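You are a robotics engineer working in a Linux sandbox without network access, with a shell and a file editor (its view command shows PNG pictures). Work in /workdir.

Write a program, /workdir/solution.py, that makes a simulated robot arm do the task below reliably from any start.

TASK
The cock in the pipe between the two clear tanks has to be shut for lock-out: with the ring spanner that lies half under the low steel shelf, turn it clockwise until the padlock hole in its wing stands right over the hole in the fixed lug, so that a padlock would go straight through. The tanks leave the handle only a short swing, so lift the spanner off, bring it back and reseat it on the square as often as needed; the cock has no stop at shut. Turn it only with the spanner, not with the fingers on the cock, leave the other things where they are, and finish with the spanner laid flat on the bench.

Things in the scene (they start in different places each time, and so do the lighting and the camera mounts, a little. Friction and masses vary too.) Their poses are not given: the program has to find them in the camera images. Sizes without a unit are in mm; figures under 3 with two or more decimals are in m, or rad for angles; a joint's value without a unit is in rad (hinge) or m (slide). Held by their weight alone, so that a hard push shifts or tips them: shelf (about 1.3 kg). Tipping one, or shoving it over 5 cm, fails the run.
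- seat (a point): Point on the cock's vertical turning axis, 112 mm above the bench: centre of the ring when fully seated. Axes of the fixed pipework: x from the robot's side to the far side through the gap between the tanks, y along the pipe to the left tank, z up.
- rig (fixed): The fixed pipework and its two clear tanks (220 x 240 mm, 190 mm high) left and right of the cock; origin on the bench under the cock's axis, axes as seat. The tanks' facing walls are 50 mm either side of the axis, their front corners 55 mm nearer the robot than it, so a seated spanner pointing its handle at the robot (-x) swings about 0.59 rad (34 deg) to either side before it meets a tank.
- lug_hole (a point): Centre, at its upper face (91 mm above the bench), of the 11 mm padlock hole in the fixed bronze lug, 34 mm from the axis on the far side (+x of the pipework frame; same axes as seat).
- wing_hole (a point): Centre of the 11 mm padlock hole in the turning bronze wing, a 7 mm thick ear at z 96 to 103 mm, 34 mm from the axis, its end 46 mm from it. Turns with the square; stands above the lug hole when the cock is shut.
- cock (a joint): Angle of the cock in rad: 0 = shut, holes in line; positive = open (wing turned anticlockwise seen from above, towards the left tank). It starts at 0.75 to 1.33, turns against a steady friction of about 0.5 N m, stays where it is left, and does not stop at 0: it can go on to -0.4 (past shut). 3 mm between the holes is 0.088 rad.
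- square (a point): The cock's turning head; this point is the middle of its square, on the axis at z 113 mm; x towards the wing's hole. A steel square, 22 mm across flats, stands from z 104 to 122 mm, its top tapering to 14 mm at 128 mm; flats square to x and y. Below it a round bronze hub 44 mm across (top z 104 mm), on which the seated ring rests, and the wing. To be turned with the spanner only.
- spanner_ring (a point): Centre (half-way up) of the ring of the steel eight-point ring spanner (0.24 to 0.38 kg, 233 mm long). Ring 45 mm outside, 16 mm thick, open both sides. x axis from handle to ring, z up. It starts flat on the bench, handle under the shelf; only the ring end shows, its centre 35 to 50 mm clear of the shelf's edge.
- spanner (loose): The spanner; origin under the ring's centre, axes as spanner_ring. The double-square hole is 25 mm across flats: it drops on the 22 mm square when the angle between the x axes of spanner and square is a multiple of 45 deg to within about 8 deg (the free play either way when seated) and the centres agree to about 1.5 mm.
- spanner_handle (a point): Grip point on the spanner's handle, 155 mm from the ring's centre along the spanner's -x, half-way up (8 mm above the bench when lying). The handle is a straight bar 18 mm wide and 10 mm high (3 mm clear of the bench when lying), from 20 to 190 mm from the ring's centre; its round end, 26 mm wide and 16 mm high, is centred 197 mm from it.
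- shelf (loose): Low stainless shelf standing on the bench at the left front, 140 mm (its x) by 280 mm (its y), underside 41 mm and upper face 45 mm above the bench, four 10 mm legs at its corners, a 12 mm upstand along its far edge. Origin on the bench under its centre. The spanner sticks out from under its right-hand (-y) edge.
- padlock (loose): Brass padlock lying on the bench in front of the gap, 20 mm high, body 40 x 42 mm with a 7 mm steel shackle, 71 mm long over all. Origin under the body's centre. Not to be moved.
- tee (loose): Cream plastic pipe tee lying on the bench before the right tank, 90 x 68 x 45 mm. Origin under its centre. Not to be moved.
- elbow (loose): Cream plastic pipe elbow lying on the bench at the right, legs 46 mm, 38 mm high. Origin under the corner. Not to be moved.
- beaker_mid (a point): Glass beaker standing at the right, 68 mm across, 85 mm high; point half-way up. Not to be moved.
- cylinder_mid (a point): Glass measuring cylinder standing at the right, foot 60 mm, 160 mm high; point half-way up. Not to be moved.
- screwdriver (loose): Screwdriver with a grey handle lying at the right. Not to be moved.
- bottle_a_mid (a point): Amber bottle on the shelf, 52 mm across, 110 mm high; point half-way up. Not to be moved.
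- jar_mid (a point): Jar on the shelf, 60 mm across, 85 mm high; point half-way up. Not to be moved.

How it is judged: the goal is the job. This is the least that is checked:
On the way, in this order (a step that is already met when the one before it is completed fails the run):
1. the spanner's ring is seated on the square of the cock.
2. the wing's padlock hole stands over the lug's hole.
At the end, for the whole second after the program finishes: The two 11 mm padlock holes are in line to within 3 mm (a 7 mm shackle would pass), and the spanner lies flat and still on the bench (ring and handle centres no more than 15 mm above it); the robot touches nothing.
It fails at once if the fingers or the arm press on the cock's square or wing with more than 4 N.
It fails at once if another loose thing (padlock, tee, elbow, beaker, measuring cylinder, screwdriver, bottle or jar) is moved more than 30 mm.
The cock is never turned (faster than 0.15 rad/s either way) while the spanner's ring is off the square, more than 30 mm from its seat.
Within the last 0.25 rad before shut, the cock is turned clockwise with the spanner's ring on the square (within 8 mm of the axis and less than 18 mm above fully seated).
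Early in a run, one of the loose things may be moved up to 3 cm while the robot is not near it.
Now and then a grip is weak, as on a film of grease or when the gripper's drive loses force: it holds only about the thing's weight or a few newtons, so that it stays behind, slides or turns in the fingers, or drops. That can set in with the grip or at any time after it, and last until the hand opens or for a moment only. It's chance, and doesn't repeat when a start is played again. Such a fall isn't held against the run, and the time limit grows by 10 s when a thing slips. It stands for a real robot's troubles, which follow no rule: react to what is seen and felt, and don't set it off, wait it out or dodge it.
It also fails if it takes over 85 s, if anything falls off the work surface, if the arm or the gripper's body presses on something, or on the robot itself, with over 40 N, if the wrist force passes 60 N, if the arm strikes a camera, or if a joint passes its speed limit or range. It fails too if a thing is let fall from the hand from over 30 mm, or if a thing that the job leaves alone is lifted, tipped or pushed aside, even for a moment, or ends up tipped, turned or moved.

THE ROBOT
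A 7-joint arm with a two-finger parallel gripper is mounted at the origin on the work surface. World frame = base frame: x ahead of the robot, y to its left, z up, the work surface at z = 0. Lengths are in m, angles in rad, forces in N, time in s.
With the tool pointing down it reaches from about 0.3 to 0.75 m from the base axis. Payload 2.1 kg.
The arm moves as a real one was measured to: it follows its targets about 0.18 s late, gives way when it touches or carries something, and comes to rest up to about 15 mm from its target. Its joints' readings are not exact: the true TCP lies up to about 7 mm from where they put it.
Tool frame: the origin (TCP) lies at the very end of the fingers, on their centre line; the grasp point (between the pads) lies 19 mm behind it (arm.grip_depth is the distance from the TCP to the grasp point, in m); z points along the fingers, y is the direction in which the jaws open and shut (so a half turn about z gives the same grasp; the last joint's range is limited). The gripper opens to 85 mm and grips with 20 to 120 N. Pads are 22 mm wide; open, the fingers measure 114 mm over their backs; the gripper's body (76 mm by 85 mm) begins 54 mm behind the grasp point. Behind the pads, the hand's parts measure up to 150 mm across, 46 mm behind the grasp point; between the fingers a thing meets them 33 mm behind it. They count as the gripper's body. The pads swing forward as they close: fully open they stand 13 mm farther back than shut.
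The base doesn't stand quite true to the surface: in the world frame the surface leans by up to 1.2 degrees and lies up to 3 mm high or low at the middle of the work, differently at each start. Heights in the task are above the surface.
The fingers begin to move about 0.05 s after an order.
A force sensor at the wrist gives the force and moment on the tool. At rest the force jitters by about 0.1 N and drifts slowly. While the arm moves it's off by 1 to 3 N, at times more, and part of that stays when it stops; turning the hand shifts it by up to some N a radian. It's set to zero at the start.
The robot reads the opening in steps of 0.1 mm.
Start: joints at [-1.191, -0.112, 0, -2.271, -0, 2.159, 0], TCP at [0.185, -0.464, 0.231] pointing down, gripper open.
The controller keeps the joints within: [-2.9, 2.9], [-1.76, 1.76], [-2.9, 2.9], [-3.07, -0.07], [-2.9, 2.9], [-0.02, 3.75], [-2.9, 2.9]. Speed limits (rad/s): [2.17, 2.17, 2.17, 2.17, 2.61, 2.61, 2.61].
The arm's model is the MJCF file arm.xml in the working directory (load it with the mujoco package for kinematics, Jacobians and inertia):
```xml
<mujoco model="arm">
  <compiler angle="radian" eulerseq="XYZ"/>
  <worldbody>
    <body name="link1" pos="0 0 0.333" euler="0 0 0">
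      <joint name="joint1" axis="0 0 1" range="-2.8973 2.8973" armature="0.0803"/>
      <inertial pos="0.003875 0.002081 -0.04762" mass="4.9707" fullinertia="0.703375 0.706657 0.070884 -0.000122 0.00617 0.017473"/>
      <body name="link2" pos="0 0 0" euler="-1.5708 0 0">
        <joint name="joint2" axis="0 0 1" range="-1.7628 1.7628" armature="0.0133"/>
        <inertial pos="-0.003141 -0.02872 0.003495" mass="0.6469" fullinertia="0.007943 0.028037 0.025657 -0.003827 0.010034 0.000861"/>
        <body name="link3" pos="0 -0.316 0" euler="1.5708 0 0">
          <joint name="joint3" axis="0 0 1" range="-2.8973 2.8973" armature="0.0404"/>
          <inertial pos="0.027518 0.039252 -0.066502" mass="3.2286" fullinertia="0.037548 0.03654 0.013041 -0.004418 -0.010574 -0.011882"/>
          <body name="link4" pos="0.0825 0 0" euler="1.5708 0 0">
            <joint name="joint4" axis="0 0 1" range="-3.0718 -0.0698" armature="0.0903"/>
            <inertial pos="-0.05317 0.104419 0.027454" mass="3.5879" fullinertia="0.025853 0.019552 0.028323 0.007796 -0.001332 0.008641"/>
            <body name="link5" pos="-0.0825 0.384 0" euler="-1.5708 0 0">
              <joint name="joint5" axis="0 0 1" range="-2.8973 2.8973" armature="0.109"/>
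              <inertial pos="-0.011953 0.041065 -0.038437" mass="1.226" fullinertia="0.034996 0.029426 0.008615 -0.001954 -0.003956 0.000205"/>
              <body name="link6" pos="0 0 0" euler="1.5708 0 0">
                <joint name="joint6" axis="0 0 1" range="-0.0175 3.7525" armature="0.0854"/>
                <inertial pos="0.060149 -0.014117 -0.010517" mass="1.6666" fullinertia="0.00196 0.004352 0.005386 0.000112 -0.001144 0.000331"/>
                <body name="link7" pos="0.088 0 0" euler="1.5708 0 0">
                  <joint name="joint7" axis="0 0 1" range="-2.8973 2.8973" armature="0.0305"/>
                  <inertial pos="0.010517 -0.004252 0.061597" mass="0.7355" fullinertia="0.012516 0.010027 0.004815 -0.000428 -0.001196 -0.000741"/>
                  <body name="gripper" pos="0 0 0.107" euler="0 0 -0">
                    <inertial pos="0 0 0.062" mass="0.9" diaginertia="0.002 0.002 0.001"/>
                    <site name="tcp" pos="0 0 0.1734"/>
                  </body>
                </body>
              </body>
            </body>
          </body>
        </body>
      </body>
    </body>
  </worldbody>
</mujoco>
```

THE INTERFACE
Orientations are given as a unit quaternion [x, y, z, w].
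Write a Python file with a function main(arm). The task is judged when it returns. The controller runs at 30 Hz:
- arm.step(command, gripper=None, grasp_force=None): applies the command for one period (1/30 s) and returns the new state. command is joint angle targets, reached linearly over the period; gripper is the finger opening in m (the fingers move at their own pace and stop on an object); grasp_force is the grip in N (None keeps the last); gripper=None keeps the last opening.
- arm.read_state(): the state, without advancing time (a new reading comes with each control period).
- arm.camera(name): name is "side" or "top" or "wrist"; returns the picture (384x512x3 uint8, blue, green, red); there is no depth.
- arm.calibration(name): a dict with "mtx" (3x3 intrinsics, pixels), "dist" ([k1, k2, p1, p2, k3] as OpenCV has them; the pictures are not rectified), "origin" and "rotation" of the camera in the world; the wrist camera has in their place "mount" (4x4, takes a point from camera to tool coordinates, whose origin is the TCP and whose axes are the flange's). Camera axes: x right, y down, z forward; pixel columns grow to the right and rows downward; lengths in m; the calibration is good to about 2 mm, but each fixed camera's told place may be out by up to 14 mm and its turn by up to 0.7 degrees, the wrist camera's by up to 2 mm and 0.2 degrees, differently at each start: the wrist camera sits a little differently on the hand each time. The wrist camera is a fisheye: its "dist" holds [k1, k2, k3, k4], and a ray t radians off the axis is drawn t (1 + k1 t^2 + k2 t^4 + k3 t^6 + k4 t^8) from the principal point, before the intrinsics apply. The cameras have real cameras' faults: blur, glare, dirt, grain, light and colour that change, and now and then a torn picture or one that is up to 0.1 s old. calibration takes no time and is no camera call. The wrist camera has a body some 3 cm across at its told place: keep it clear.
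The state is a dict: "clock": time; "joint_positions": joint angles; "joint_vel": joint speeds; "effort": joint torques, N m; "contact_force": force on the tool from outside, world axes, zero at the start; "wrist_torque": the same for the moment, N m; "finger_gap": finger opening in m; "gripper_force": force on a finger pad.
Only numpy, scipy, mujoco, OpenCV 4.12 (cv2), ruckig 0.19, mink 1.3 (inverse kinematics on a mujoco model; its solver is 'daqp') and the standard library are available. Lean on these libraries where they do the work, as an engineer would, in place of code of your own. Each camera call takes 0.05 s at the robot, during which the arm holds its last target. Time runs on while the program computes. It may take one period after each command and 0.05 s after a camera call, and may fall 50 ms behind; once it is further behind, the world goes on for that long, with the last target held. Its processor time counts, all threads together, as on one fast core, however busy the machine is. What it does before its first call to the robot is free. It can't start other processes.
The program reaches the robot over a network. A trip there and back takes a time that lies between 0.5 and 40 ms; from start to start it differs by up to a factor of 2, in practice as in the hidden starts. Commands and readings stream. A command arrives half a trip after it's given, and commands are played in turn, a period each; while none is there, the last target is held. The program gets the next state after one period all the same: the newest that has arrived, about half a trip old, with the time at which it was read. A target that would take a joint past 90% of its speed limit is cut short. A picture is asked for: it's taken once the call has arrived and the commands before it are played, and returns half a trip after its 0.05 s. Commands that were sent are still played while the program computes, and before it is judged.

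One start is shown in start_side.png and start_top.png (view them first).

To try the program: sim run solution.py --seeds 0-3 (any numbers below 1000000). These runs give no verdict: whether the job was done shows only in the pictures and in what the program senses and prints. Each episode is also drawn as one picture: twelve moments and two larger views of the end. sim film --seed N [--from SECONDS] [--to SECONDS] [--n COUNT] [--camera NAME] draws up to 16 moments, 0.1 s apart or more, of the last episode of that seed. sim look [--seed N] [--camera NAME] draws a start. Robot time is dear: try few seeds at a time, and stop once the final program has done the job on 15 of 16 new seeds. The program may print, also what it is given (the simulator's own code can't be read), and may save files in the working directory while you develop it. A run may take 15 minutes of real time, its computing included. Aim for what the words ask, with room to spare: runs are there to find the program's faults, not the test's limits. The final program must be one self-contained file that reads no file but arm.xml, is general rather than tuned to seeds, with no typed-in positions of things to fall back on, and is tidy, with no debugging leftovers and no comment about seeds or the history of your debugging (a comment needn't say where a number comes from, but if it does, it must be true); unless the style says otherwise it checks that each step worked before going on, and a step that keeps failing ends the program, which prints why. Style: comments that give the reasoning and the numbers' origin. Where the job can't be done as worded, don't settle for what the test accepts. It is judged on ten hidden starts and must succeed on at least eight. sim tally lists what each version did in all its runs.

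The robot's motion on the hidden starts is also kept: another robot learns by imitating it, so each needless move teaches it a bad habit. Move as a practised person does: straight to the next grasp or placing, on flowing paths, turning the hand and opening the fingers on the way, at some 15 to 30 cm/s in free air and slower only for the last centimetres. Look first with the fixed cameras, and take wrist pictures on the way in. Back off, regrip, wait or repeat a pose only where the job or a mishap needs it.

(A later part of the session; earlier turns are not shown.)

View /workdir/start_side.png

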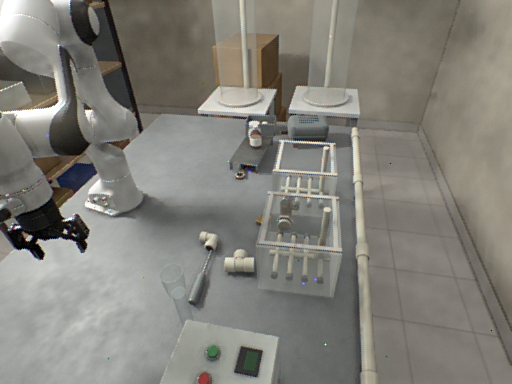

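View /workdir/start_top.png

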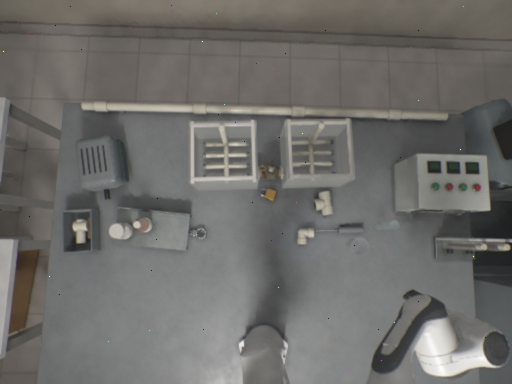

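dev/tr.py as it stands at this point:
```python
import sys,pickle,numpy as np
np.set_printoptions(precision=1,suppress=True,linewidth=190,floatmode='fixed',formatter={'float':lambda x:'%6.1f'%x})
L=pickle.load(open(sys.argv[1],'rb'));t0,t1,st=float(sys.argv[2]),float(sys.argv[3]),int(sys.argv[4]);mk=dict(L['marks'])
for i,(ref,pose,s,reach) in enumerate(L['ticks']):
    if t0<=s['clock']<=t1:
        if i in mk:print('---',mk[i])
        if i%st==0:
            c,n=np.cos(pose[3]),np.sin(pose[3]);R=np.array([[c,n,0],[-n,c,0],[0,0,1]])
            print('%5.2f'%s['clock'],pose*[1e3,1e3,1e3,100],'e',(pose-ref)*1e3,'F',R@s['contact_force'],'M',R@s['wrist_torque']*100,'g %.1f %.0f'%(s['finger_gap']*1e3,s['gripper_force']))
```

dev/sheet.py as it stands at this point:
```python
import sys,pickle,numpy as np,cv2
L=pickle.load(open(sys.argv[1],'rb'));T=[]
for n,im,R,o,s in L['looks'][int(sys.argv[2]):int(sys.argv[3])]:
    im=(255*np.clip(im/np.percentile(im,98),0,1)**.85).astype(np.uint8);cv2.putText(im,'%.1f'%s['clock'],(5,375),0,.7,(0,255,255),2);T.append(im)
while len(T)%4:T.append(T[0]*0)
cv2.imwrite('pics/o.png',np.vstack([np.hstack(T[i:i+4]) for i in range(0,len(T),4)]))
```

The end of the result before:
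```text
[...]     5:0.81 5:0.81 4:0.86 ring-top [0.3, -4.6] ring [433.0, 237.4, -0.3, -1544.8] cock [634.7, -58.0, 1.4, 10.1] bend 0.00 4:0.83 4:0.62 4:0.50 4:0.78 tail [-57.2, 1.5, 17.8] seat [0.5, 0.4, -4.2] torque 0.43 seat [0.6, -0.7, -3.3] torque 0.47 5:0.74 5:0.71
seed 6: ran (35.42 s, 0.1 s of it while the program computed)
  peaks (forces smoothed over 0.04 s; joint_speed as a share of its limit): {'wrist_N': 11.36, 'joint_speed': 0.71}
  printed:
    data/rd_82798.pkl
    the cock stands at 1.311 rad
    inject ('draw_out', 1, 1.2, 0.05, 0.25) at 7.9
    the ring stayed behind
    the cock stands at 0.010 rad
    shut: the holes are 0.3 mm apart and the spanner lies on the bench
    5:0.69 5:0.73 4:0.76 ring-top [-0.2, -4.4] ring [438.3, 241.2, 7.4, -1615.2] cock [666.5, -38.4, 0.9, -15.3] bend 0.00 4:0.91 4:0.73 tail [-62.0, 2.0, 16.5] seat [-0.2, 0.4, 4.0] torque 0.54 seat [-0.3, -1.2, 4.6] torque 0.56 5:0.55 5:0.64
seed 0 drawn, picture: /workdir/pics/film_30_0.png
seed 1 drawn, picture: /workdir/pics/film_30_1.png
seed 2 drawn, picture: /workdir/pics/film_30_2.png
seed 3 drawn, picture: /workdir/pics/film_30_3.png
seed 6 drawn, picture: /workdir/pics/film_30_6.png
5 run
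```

```bash
cd /workdir; python dev/tr.py data/rd_06425.pkl 15.3 28 4|cut -c1-150; python dev/tr.py data/rd_68366.pkl 12.2 13.3 2;  python dev/tr.py data/rd_68366.pkl 31.8 33.3 2; python dev/sheet.py data/rd_34347.pkl 6 18; cp pics/o.png pics/o2.png; python dev/sheet.py data/rd_06425.pkl 6 22
```

View /workdir/pics/o.png

View /workdir/pics/o2.png

```text
--- stroke
15.35 [ 672.6  -52.2  112.2   33.4] e [   2.9    1.1    6.7    1.7] F [  -9.3   -1.4    0.1] M [   8.3   36.5   18.7] g 13.9 121
15.48 [ 672.5  -52.2  112.1   33.1] e [   2.8    1.1    6.5   22.3] F [  -9.4   -1.5    0.3] M [   5.3   33.0   20.4] g 13.9 121
15.62 [ 672.1  -52.5  112.0   28.9] e [   2.4    0.8    5.9   51.8] F [  -9.2   -2.6    0.7] M [  -5.7   60.2   20.2] g 13.9 121
15.75 [ 670.9  -53.0  112.1   20.0] e [   1.2    0.3    5.5   55.0] F [  -9.4   -2.7   -0.0] M [ -10.4   72.9   10.6] g 13.9 121
15.88 [ 670.8  -54.2  112.7   10.6] e [   1.0   -0.8    5.5   55.1] F [  -7.9   -4.7   -1.3] M [ -72.9   50.9   40.0] g 14.6 101
16.07 [ 670.7  -56.3  111.8   -1.4] e [   1.1   -3.0    4.0   28.6] F [  -7.7   -5.5   -0.2] M [ -86.5   61.7   29.6] g 17.9 9
16.21 [ 670.5  -57.5  111.8   -8.9] e [   0.8   -4.2    3.5   46.9] F [  -8.1   -6.1   -0.7] M [ -80.6   77.8   36.1] g 17.9 11
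16.34 [ 670.1  -57.5  112.1  -17.5] e [   0.4   -4.2    3.2   54.2] F [  -5.7   -6.2   -1.2] M [ -93.1   37.1   34.2] g 17.9 10
16.48 [ 669.7  -57.2  112.9  -26.6] e [   0.1   -3.9    3.5   55.9] F [  -4.8   -5.8   -2.3] M [ -99.8    8.1   30.2] g 17.9 10
16.61 [ 669.3  -57.3  112.8  -35.9] e [  -0.4   -4.0    2.8   56.2] F [  -4.0   -5.8   -2.1] M [ -98.2    9.9   29.9] g 17.9 10
16.74 [ 669.0  -57.3  112.9  -45.2] e [  -0.7   -4.0    2.3   54.2] F [  -3.4   -5.4   -2.2] M [ -95.0    3.1   29.4] g 17.9 10
16.88 [ 668.7  -57.1  112.8  -53.6] e [  -1.0   -3.8    1.9   32.5] F [  -2.3   -4.7   -1.9] M [ -82.7   -5.6   25.7] g 17.9 9
17.01 [ 668.8  -56.6  112.9  -57.5] e [  -0.9   -3.3    1.8    7.9] F [  -2.1   -4.4   -1.9] M [ -68.9   -4.7   19.3] g 17.9 8
17.14 [ 668.8  -56.6  112.9  -57.9] e [  -0.9   -3.2    1.9    4.9] F [  -2.1   -4.1   -1.8] M [ -65.6  -12.0   20.0] g 17.9 8
17.27 [ 668.8  -56.6  112.9  -57.9] e [  -0.9   -3.2    1.9    1.9] F [  -2.1   -4.3   -2.1] M [ -66.4  -14.4   19.6] g 17.9 8
17.41 [ 669.1  -56.1  112.9  -57.2] e [  -0.5   -2.8    1.9  -23.5] F [  -2.3   -3.2   -2.4] M [ -41.4   -2.4   13.3] g 17.9 7
17.54 [ 670.3  -54.2  113.1  -53.1] e [   0.6   -0.9    2.0  -34.1] F [  -3.3   -2.1   -2.1] M [ -17.2   13.8    0.9] g 17.9 3
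17.68 [ 670.9  -52.9  113.6  -48.6] e [   1.2    0.4    2.5  -19.4] F [  -4.1   -3.0   -1.9] M [ -27.8   20.7   -4.3] g 17.9 3
--- lift_off
17.81 [ 671.0  -52.9  113.6  -47.2] e [   1.3    0.5    2.6   -9.0] F [  -3.9   -2.6   -2.0] M [ -22.2   19.7   -4.5] g 17.9 3
17.94 [ 671.1  -52.9  113.9  -47.2] e [   1.4    0.5   -0.3   -9.0] F [  -3.9   -2.8   -2.4] M [ -24.3   23.7   -3.2] g 17.9 3
18.07 [ 671.0  -52.8  119.8  -47.2] e [   1.3    0.5   -6.3   -9.0] F [  -3.2   -2.2   -3.2] M [ -19.1    4.4   -1.3] g 17.9 3
18.21 [ 672.2  -53.2  135.9  -47.3] e [   2.5    0.1   -4.9   -9.6] F [  -1.4   -4.1   -3.6] M [ -46.4  -51.8   -3.7] g 17.9 4
18.34 [ 672.5  -55.4  149.7  -47.6] e [   2.8   -2.1    0.6  -12.7] F [  -1.3   -4.3   -2.4] M [ -57.4  -45.3    6.8] g 17.9 2
18.53 [ 677.8  -58.7  152.9  -47.6] e [   2.7   -2.7    2.8  -15.3] F [  -0.4   -3.4   -3.1] M [ -41.1  -67.5    6.5] g 17.9 3
18.67 [ 678.1  -57.9  152.1  -45.7] e [   3.3   -2.0    2.1  -32.0] F [  -2.0   -2.5   -2.7] M [ -20.3  -28.6    2.9] g 17.9 2
18.80 [ 678.3  -56.5  151.8  -39.8] e [   4.0   -0.9    1.7  -67.1] F [  -2.8   -1.1   -2.0] M [  -5.1  -23.4   -1.3] g 17.9 2
18.93 [ 678.9  -55.7  153.2  -27.4] e [   5.7   -0.6    3.2  -93.4] F [  -2.7    0.5   -3.3] M [  49.3  -32.1   -2.5] g 17.9 3
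19.07 [ 679.2  -51.5  153.4  -10.2] e [   7.0    3.1    3.3  -94.0] F [  -2.9    1.6   -4.5] M [ 102.9  -88.2  -15.3] g 17.9 7
19.20 [ 678.4  -48.1  153.4    7.2] e [   7.3    6.0    3.3  -89.2] F [  -1.5    2.0   -4.5] M [ 108.5 -134.9  -20.6] g 17.9 10
19.33 [ 677.3  -47.1  152.4   23.4] e [   7.0    6.5    2.3  -60.8] F [  -2.3    1.3   -5.7] M [  95.7 -144.8  -13.5] g 17.9 9
19.47 [ 676.7  -47.0  151.6   34.3] e [   6.8    6.4    1.6  -24.0] F [  -2.4    1.2   -4.7] M [  75.4 -153.8   -6.6] g 17.9 8
19.60 [ 676.5  -46.9  151.7   38.6] e [   6.8    6.4    1.7   -0.3] F [  -1.4    0.7   -5.1] M [  57.0 -157.9   -4.9] g 17.9 7
--- seat_ring
19.79 [ 676.6  -46.6  151.7   38.9] e [   6.9    6.7    4.1    2.2] F [  -3.9    1.1   -3.0] M [  52.6 -100.9   -7.4] g 17.9 8
19.93 [ 676.1  -46.6  149.4   38.9] e [   6.9    7.1    5.0    2.2] F [  -5.1    0.3   -2.5] M [  35.6  -67.2  -11.1] g 17.9 8
20.06 [ 675.8  -46.8  147.8   38.8] e [   6.8    6.9    6.9    1.7] F [  -6.2   -0.1   -2.0] M [  24.1  -37.1  -10.8] g 17.9 8
20.19 [ 675.4  -47.2  145.8   38.8] e [   6.6    6.6    7.8    1.0] F [  -6.3   -0.1   -1.2] M [  24.8  -36.4   -7.1] g 17.9 8
20.32 [ 675.1  -47.9  143.5   38.7] e [   6.5    6.2    8.2    0.0] F [  -6.2   -0.2   -1.3] M [  22.1  -33.2   -3.5] g 17.9 8
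20.46 [ 674.8  -48.6  140.9   38.5] e [   6.4    5.8    8.3   -1.1] F [  -6.5   -0.3   -1.4] M [  17.5  -28.7   -1.5] g 17.9 7
20.59 [ 674.5  -49.3  138.1   38.4] e [   6.4    5.3    8.2   -2.3] F [  -6.1   -0.6   -1.4] M [  17.0  -31.7    1.2] g 17.9 6
20.73 [ 674.3  -50.0  135.3   38.3] e [   6.4    5.0    8.2   -3.3] F [  -6.8   -0.3   -1.6] M [  15.7  -23.5    2.8] g 17.9 6
20.86 [ 674.1  -50.6  132.3   38.2] e [   6.5    4.8    8.0   -4.3] F [  -6.5   -0.8   -1.3] M [  16.4  -28.9    3.7] g 17.9 5
20.99 [ 674.0  -51.2  129.7   38.1] e [   6.7    4.7    8.2   -5.2] F [  -6.6   -0.5   -1.4] M [  19.6  -28.1    5.5] g 17.9 4
21.12 [ 673.8  -51.5  126.9   38.1] e [   6.8    4.7    8.1   -5.7] F [  -6.5   -0.5   -1.4] M [  15.9  -26.0    7.3] g 17.9 4
21.26 [ 673.7  -51.9  124.3   38.0] e [   6.9    4.8    8.0   -6.3] F [  -6.3   -0.6   -1.2] M [  17.8  -25.6    8.9] g 17.9 4
21.39 [ 673.7  -52.1  121.9   38.0] e [   7.1    4.8    8.1   -6.6] F [  -6.7   -0.3   -1.0] M [  21.0  -23.0   10.6] g 17.9 3
21.52 [ 673.6  -52.2  119.6   38.0] e [   7.2    5.0    8.2   -6.8] F [  -6.6    0.0   -1.2] M [  23.1  -23.7   10.6] g 17.9 3
21.66 [ 673.5  -52.2  117.4   38.0] e [   7.4    5.2    8.5   -6.8] F [  -6.3   -0.0   -1.4] M [  24.9  -28.9   10.4] g 17.9 3
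21.79 [ 673.4  -52.2  115.4   38.0] e [   7.5    5.4    8.6   -6.8] F [  -6.1    0.2   -0.9] M [  30.4  -29.8    9.9] g 17.9 3
21.93 [ 673.4  -52.2  114.0   38.0] e [   7.7    5.6    8.9   -6.8] F [  -6.4    0.2   -0.4] M [  35.3  -25.2   10.3] g 17.9 3
22.06 [ 673.4  -52.2  112.9   38.0] e [   7.8    5.7    9.2   -6.8] F [  -6.4    0.3   -0.3] M [  37.4  -27.1   10.8] g 17.9 3
22.19 [ 673.4  -52.2  112.0   38.0] e [   8.0    5.8    9.5   -6.8] F [  -6.0    0.5   -0.5] M [  42.3  -34.9   10.2] g 17.9 3
22.32 [ 673.4  -52.2  111.4   38.0] e [   8.2    5.8   10.1   -6.8] F [  -6.1    0.5   -0.2] M [  45.8  -32.5    9.4] g 17.9 3
22.46 [ 673.4  -52.2  110.4   38.0] e [   8.3    5.8   10.2   -6.8] F [  -5.8    0.8   -0.2] M [  49.1  -40.4    9.3] g 17.9 3
22.59 [ 673.4  -52.2  109.9   38.0] e [   8.4    5.8   10.6   -6.8] F [  -6.1    0.8    0.2] M [  53.3  -36.6   11.0] g 17.9 2
22.73 [ 673.4  -52.2  109.4   38.0] e [   8.5    5.8   10.8   -6.9] F [  -6.0    0.7   -0.1] M [  54.4  -40.0   10.5] g 17.9 2
--- stroke
22.86 [ 673.4  -52.2  109.3   38.0] e [   8.5    5.8   10.6    0.3] F [  -5.7    0.7    0.1] M [  53.5  -38.2    9.4] g 17.9 3
22.99 [ 673.4  -52.3  108.9   36.9] e [   8.5    5.7    9.6   37.5] F [  -5.5   -0.7   -0.8] M [  14.8  -60.3   12.8] g 17.9 3
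23.12 [ 673.4  -53.7  108.2   30.4] e [   8.5    4.3    7.6   58.9] F [  -5.7   -1.1   -1.0] M [   6.0  -37.7   17.3] g 17.9 4
23.26 [ 672.3  -54.4  107.6   21.1] e [   7.3    3.7    5.6   59.2] F [  -6.1   -1.2   -1.2] M [   7.9  -19.8   15.6] g 17.9 4
23.39 [ 672.8  -55.0  109.3   11.7] e [   7.9    3.1    6.0   59.1] F [  -4.5   -1.5   -1.5] M [   1.2  -39.7   18.5] g 17.9 5
23.52 [ 673.4  -55.7  111.1    2.3] e [   8.5    2.4    6.5   58.8] F [  -4.7   -3.9   -1.7] M [ -88.7   -9.4   17.4] g 17.9 6
23.66 [ 673.0  -59.5  112.3   -7.0] e [   8.1   -1.5    6.3   58.9] F [  -4.6   -5.0   -2.0] M [ -80.6  -15.8   40.5] g 17.9 11
23.79 [ 672.3  -60.6  112.4  -15.9] e [   7.4   -2.5    5.2   60.6] F [  -2.5   -4.2   -1.6] M [ -79.1  -39.6   44.4] g 17.9 13
23.93 [ 671.8  -60.3  113.7  -24.1] e [   6.9   -2.3    5.5   38.8] F [  -1.2   -4.3   -2.6] M [ -74.5  -56.3   34.7] g 17.9 11
24.06 [ 671.5  -60.2  114.4  -27.8] e [   6.6   -2.2    6.1   14.9] F [  -0.9   -3.4   -2.9] M [ -57.4  -71.7   34.2] g 17.9 11
24.19 [ 671.5  -60.2  114.5  -28.1] e [   6.6   -2.2    6.1   12.7] F [  -0.3   -3.5   -2.6] M [ -54.9  -82.7   34.3] g 17.9 11
24.32 [ 671.5  -60.2  114.5  -28.1] e [   6.6   -2.2    6.1    5.6] F [  -0.3   -3.6   -2.4] M [ -55.9  -82.1   35.4] g 17.9 11
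24.46 [ 671.9  -59.3  114.4  -26.6] e [   7.0   -1.2    6.0  -20.0] F [  -3.0   -2.5   -1.8] M [ -20.5  -23.7   28.0] g 17.9 9
24.59 [ 672.5  -57.2  114.0  -21.9] e [   7.6    0.8    5.7  -22.6] F [  -3.2   -1.6   -1.1] M [   2.5  -16.5   14.3] g 17.9 7
24.73 [ 672.4  -56.5  113.5  -17.9] e [   7.4    1.6    5.1   -4.9] F [  -4.9   -2.5   -1.7] M [  -8.4   -5.2   12.7] g 17.9 6
--- lift_off
24.86 [ 672.4  -56.5  113.4  -17.3] e [   7.4    1.6    4.8    0.4] F [  -4.4   -1.7   -1.8] M [  -1.1    7.1   10.6] g 17.9 6
24.99 [ 672.2  -56.5  114.2  -17.3] e [   7.3    1.6    0.5    0.4] F [  -3.0   -2.2   -3.0] M [  -3.3  -39.9   12.2] g 17.9 6
25.12 [ 672.3  -56.5  123.6  -17.3] e [   7.4    1.6   -3.6    0.3] F [  -2.5   -2.7   -3.5] M [  -8.3  -58.0   13.1] g 17.9 6
25.26 [ 673.7  -56.6  141.0  -17.3] e [   8.8    1.5   -0.2    0.3] F [  -0.5   -3.3   -2.9] M [ -22.6  -97.5   12.8] g 17.9 5
25.39 [ 675.3  -57.3  153.5  -17.4] e [  10.3    0.7    6.5   -0.6] F [  -0.1   -3.5   -3.1] M [ -41.5 -117.9   13.5] g 17.9 5
--- lay_down
25.59 [ 677.3  -58.6  154.1  -17.5] e [  11.5   -0.4    6.8   -1.9] F [   5.1   -2.7   -4.8] M [ -22.6 -247.8   13.5] g 17.9 6
25.73 [ 676.1  -59.4  153.9  -17.7] e [  21.1   -2.8    6.6   -3.2] F [   7.7   -2.5   -5.0] M [ -13.4 -321.5   14.2] g 17.9 7
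25.86 [ 666.1  -58.4  155.8  -17.6] e [  34.0   -5.3    8.4   -2.7] F [   9.8   -2.2   -5.1] M [  -7.2 -358.3   14.1] g 17.9 7
25.99 [ 639.2  -54.1  156.1  -17.2] e [  34.2   -5.0    8.8    1.4] F [  22.6   -2.6  -18.1] M [  -2.8 -850.1   20.3] g 17.9 17
26.12 [ 638.7  -53.2  177.5  -17.1] e [  55.9   -7.5   30.2    3.4] F [  38.5   -3.4  -13.1] M [ -37.4 -1131.8    1.0] g 17.9 18
12.22 [ 480.7   -2.5  147.1  -83.7] e [  -4.7    4.9    0.3  -92.3] F [   0.8    0.9   -2.7] M [   3.0   21.9    0.1] g 13.9 120
12.29 [ 486.5   -5.2  147.5  -75.0] e [  -4.6    5.1    0.7  -92.1] F [  -0.1    0.4   -2.8] M [   2.7   21.7    0.5] g 13.9 120
12.36 [ 491.9   -8.1  147.3  -66.3] e [  -4.8    5.1    0.6  -92.1] F [  -1.1    1.1   -2.7] M [  -0.4   23.0    1.3] g 13.9 120
12.43 [ 497.0  -11.2  146.8  -57.8] e [  -5.3    4.9    0.1  -93.2] F [  -1.3    1.5   -2.6] M [  -0.1   24.0    0.8] g 13.9 120
12.49 [ 502.2  -14.6  146.4  -49.4] e [  -5.7    4.4   -0.4  -96.2] F [   0.0    0.2   -3.2] M [  -0.1   25.5   -0.4] g 13.9 120
12.56 [ 507.7  -18.2  146.2  -41.2] e [  -5.9    3.7   -0.6 -101.0] F [  -0.5    0.9   -3.0] M [  -1.8   23.4   -0.2] g 13.9 120
12.62 [ 513.0  -22.1  146.2  -33.1] e [  -6.3    2.8   -0.6 -106.7] F [  -0.6    0.2   -2.6] M [  -3.5   20.1   -0.2] g 13.9 120
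--- lay_down_loose
12.81 [ 389.0  -15.2  147.0  -11.5] e [   3.0   10.8    0.2   25.4] F [   0.2    0.2   -1.9] M [ -29.9    8.4    1.5] g 13.9 120
12.88 [ 391.3  -24.5  146.7   -7.0] e [   1.2    3.7   -0.1    6.3] F [   0.6    5.5   -2.3] M [  40.0    2.2    7.6] g 13.9 120
12.94 [ 392.5  -31.9  146.0   -5.2] e [  -0.4   -2.2   -0.8  -18.2] F [   0.6   -0.2   -2.8] M [ -31.0    5.5   -0.7] g 13.9 120
13.01 [ 393.0  -34.3  145.6   -3.9] e [  -1.2   -4.0   -1.1  -25.4] F [   0.1   -0.1   -3.4] M [ -34.6   15.1   -4.1] g 13.9 120
13.07 [ 393.3  -33.3  145.8   -2.4] e [  -1.0   -3.0   -1.0  -11.5] F [   0.2    0.4   -2.8] M [ -19.6   13.9    0.5] g 13.9 120
13.14 [ 393.6  -30.6  145.9   -1.5] e [  -0.7   -0.2   -1.6   -2.6] F [   0.2    1.7   -2.7] M [  -5.6   14.3   -0.6] g 13.9 120
13.21 [ 394.0  -28.1  146.2   -0.8] e [  -0.4    2.3   -3.6    3.7] F [  -0.2    2.3   -3.9] M [   6.2   19.7    1.1] g 13.9 120
13.28 [ 394.6  -27.4  148.1   -0.7] e [   0.2    3.0   -7.1    5.6] F [  -0.0    2.4   -4.0] M [  -3.1   16.9   -0.5] g 13.9 120
31.83 [ 648.5  -48.0  106.6   39.3] e [   3.9    0.6    7.1   30.3] F [  -0.5    1.8    0.1] M [   8.9   -3.9   13.8] g 14.4 119
31.90 [ 648.5  -47.9  106.6   37.2] e [   3.9    0.7    6.7   46.9] F [  -0.9    2.0    0.2] M [  10.8   -4.5   18.0] g 14.4 119
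31.97 [ 648.5  -47.7  106.8   33.8] e [   3.9    0.9    6.4   56.3] F [  -1.3    2.5   -0.4] M [  10.3    5.1   15.0] g 14.4 119
32.03 [ 648.0  -47.5  106.8   29.3] e [   3.4    1.2    6.0   58.1] F [  -1.7    2.9   -0.1] M [  12.0   15.9   13.7] g 14.4 119
32.10 [ 647.7  -47.3  107.1   24.5] e [   3.1    1.3    5.8   57.0] F [  -2.1    0.2   -0.7] M [ -59.1   28.3   13.3] g 14.4 119
32.17 [ 647.9  -48.2  107.7   19.9] e [   3.3    0.4    5.9   57.3] F [  -0.9    0.6   -1.4] M [ -50.4    5.6   39.1] g 14.4 119
32.30 [ 648.5  -51.1  107.6   10.3] e [   4.1   -2.5    5.4    8.5] F [   0.2   -2.2   -1.9] M [-120.7   -5.0    3.1] g 23.9 2
32.37 [ 648.7  -52.8  107.5    6.1] e [   4.2   -4.2    4.8   13.0] F [  -0.2   -1.8   -1.5] M [-112.7   11.0    1.1] g 24.0 2
32.43 [ 648.8  -54.2  107.5    2.7] e [   4.3   -5.6    4.3   25.9] F [  -0.8   -2.5   -1.9] M [-117.8    4.5    2.9] g 24.0 2
32.50 [ 648.8  -56.1  107.6   -1.2] e [   4.3   -7.5    3.9   33.3] F [  -1.0   -3.4   -1.7] M [-126.8   10.3    3.2] g 24.0 2
32.57 [ 648.6  -57.6  107.5   -5.4] e [   4.1   -9.1    3.4   37.4] F [  -1.0   -3.5   -1.8] M [-134.8   21.6    2.7] g 24.0 2
32.63 [ 648.2  -58.4  107.4   -9.9] e [   3.7   -9.8    2.8   40.0] F [  -1.0   -4.0   -1.5] M [-137.2   14.7    3.4] g 24.0 2
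32.70 [ 647.7  -58.5  107.2  -14.3] e [   3.2   -9.9    2.1   41.1] F [  -1.1   -4.4   -1.2] M [-159.2   13.5    4.5] g 23.5 3
32.83 [ 646.6  -54.3  107.7  -21.4] e [   2.8   -5.9    2.2   11.9] F [  -0.1   -1.9   -1.7] M [-123.7  -22.6    4.3] g 14.4 116
32.89 [ 646.6  -53.6  108.5  -24.7] e [   2.7   -5.2    2.7    8.9] F [   0.7   -2.6   -3.5] M [-119.2  -40.4   -4.1] g 14.4 116
32.96 [ 646.3  -54.3  108.6  -27.2] e [   2.4   -5.9    2.7    1.4] F [   0.9   -1.4   -3.5] M [ -79.4  -37.7   12.7] g 14.4 116
33.02 [ 646.2  -54.4  108.5  -28.2] e [   2.3   -6.0    2.5   -3.4] F [   1.3   -1.2   -3.0] M [ -75.3  -42.0   11.5] g 14.4 116
33.09 [ 646.1  -54.4  108.5  -28.5] e [   2.3   -6.0    2.5   -4.7] F [   1.8   -1.2   -3.0] M [ -73.6  -50.8   12.6] g 14.4 116
33.16 [ 646.1  -54.4  108.5  -28.5] e [   2.3   -6.0    2.5   -4.7] F [   1.8   -1.4   -3.0] M [ -69.8  -51.4   15.7] g 14.4 116
33.23 [ 646.1  -54.4  108.5  -28.5] e [   2.3   -6.0    2.5   -4.8] F [   1.7   -1.3   -3.3] M [ -72.8  -52.7   14.2] g 14.4 116
33.29 [ 646.1  -54.4  108.5  -28.5] e [   2.3   -6.0    2.5   -7.7] F [   1.8   -1.4   -3.0] M [ -73.5  -52.0   13.9] g 14.4 116
```

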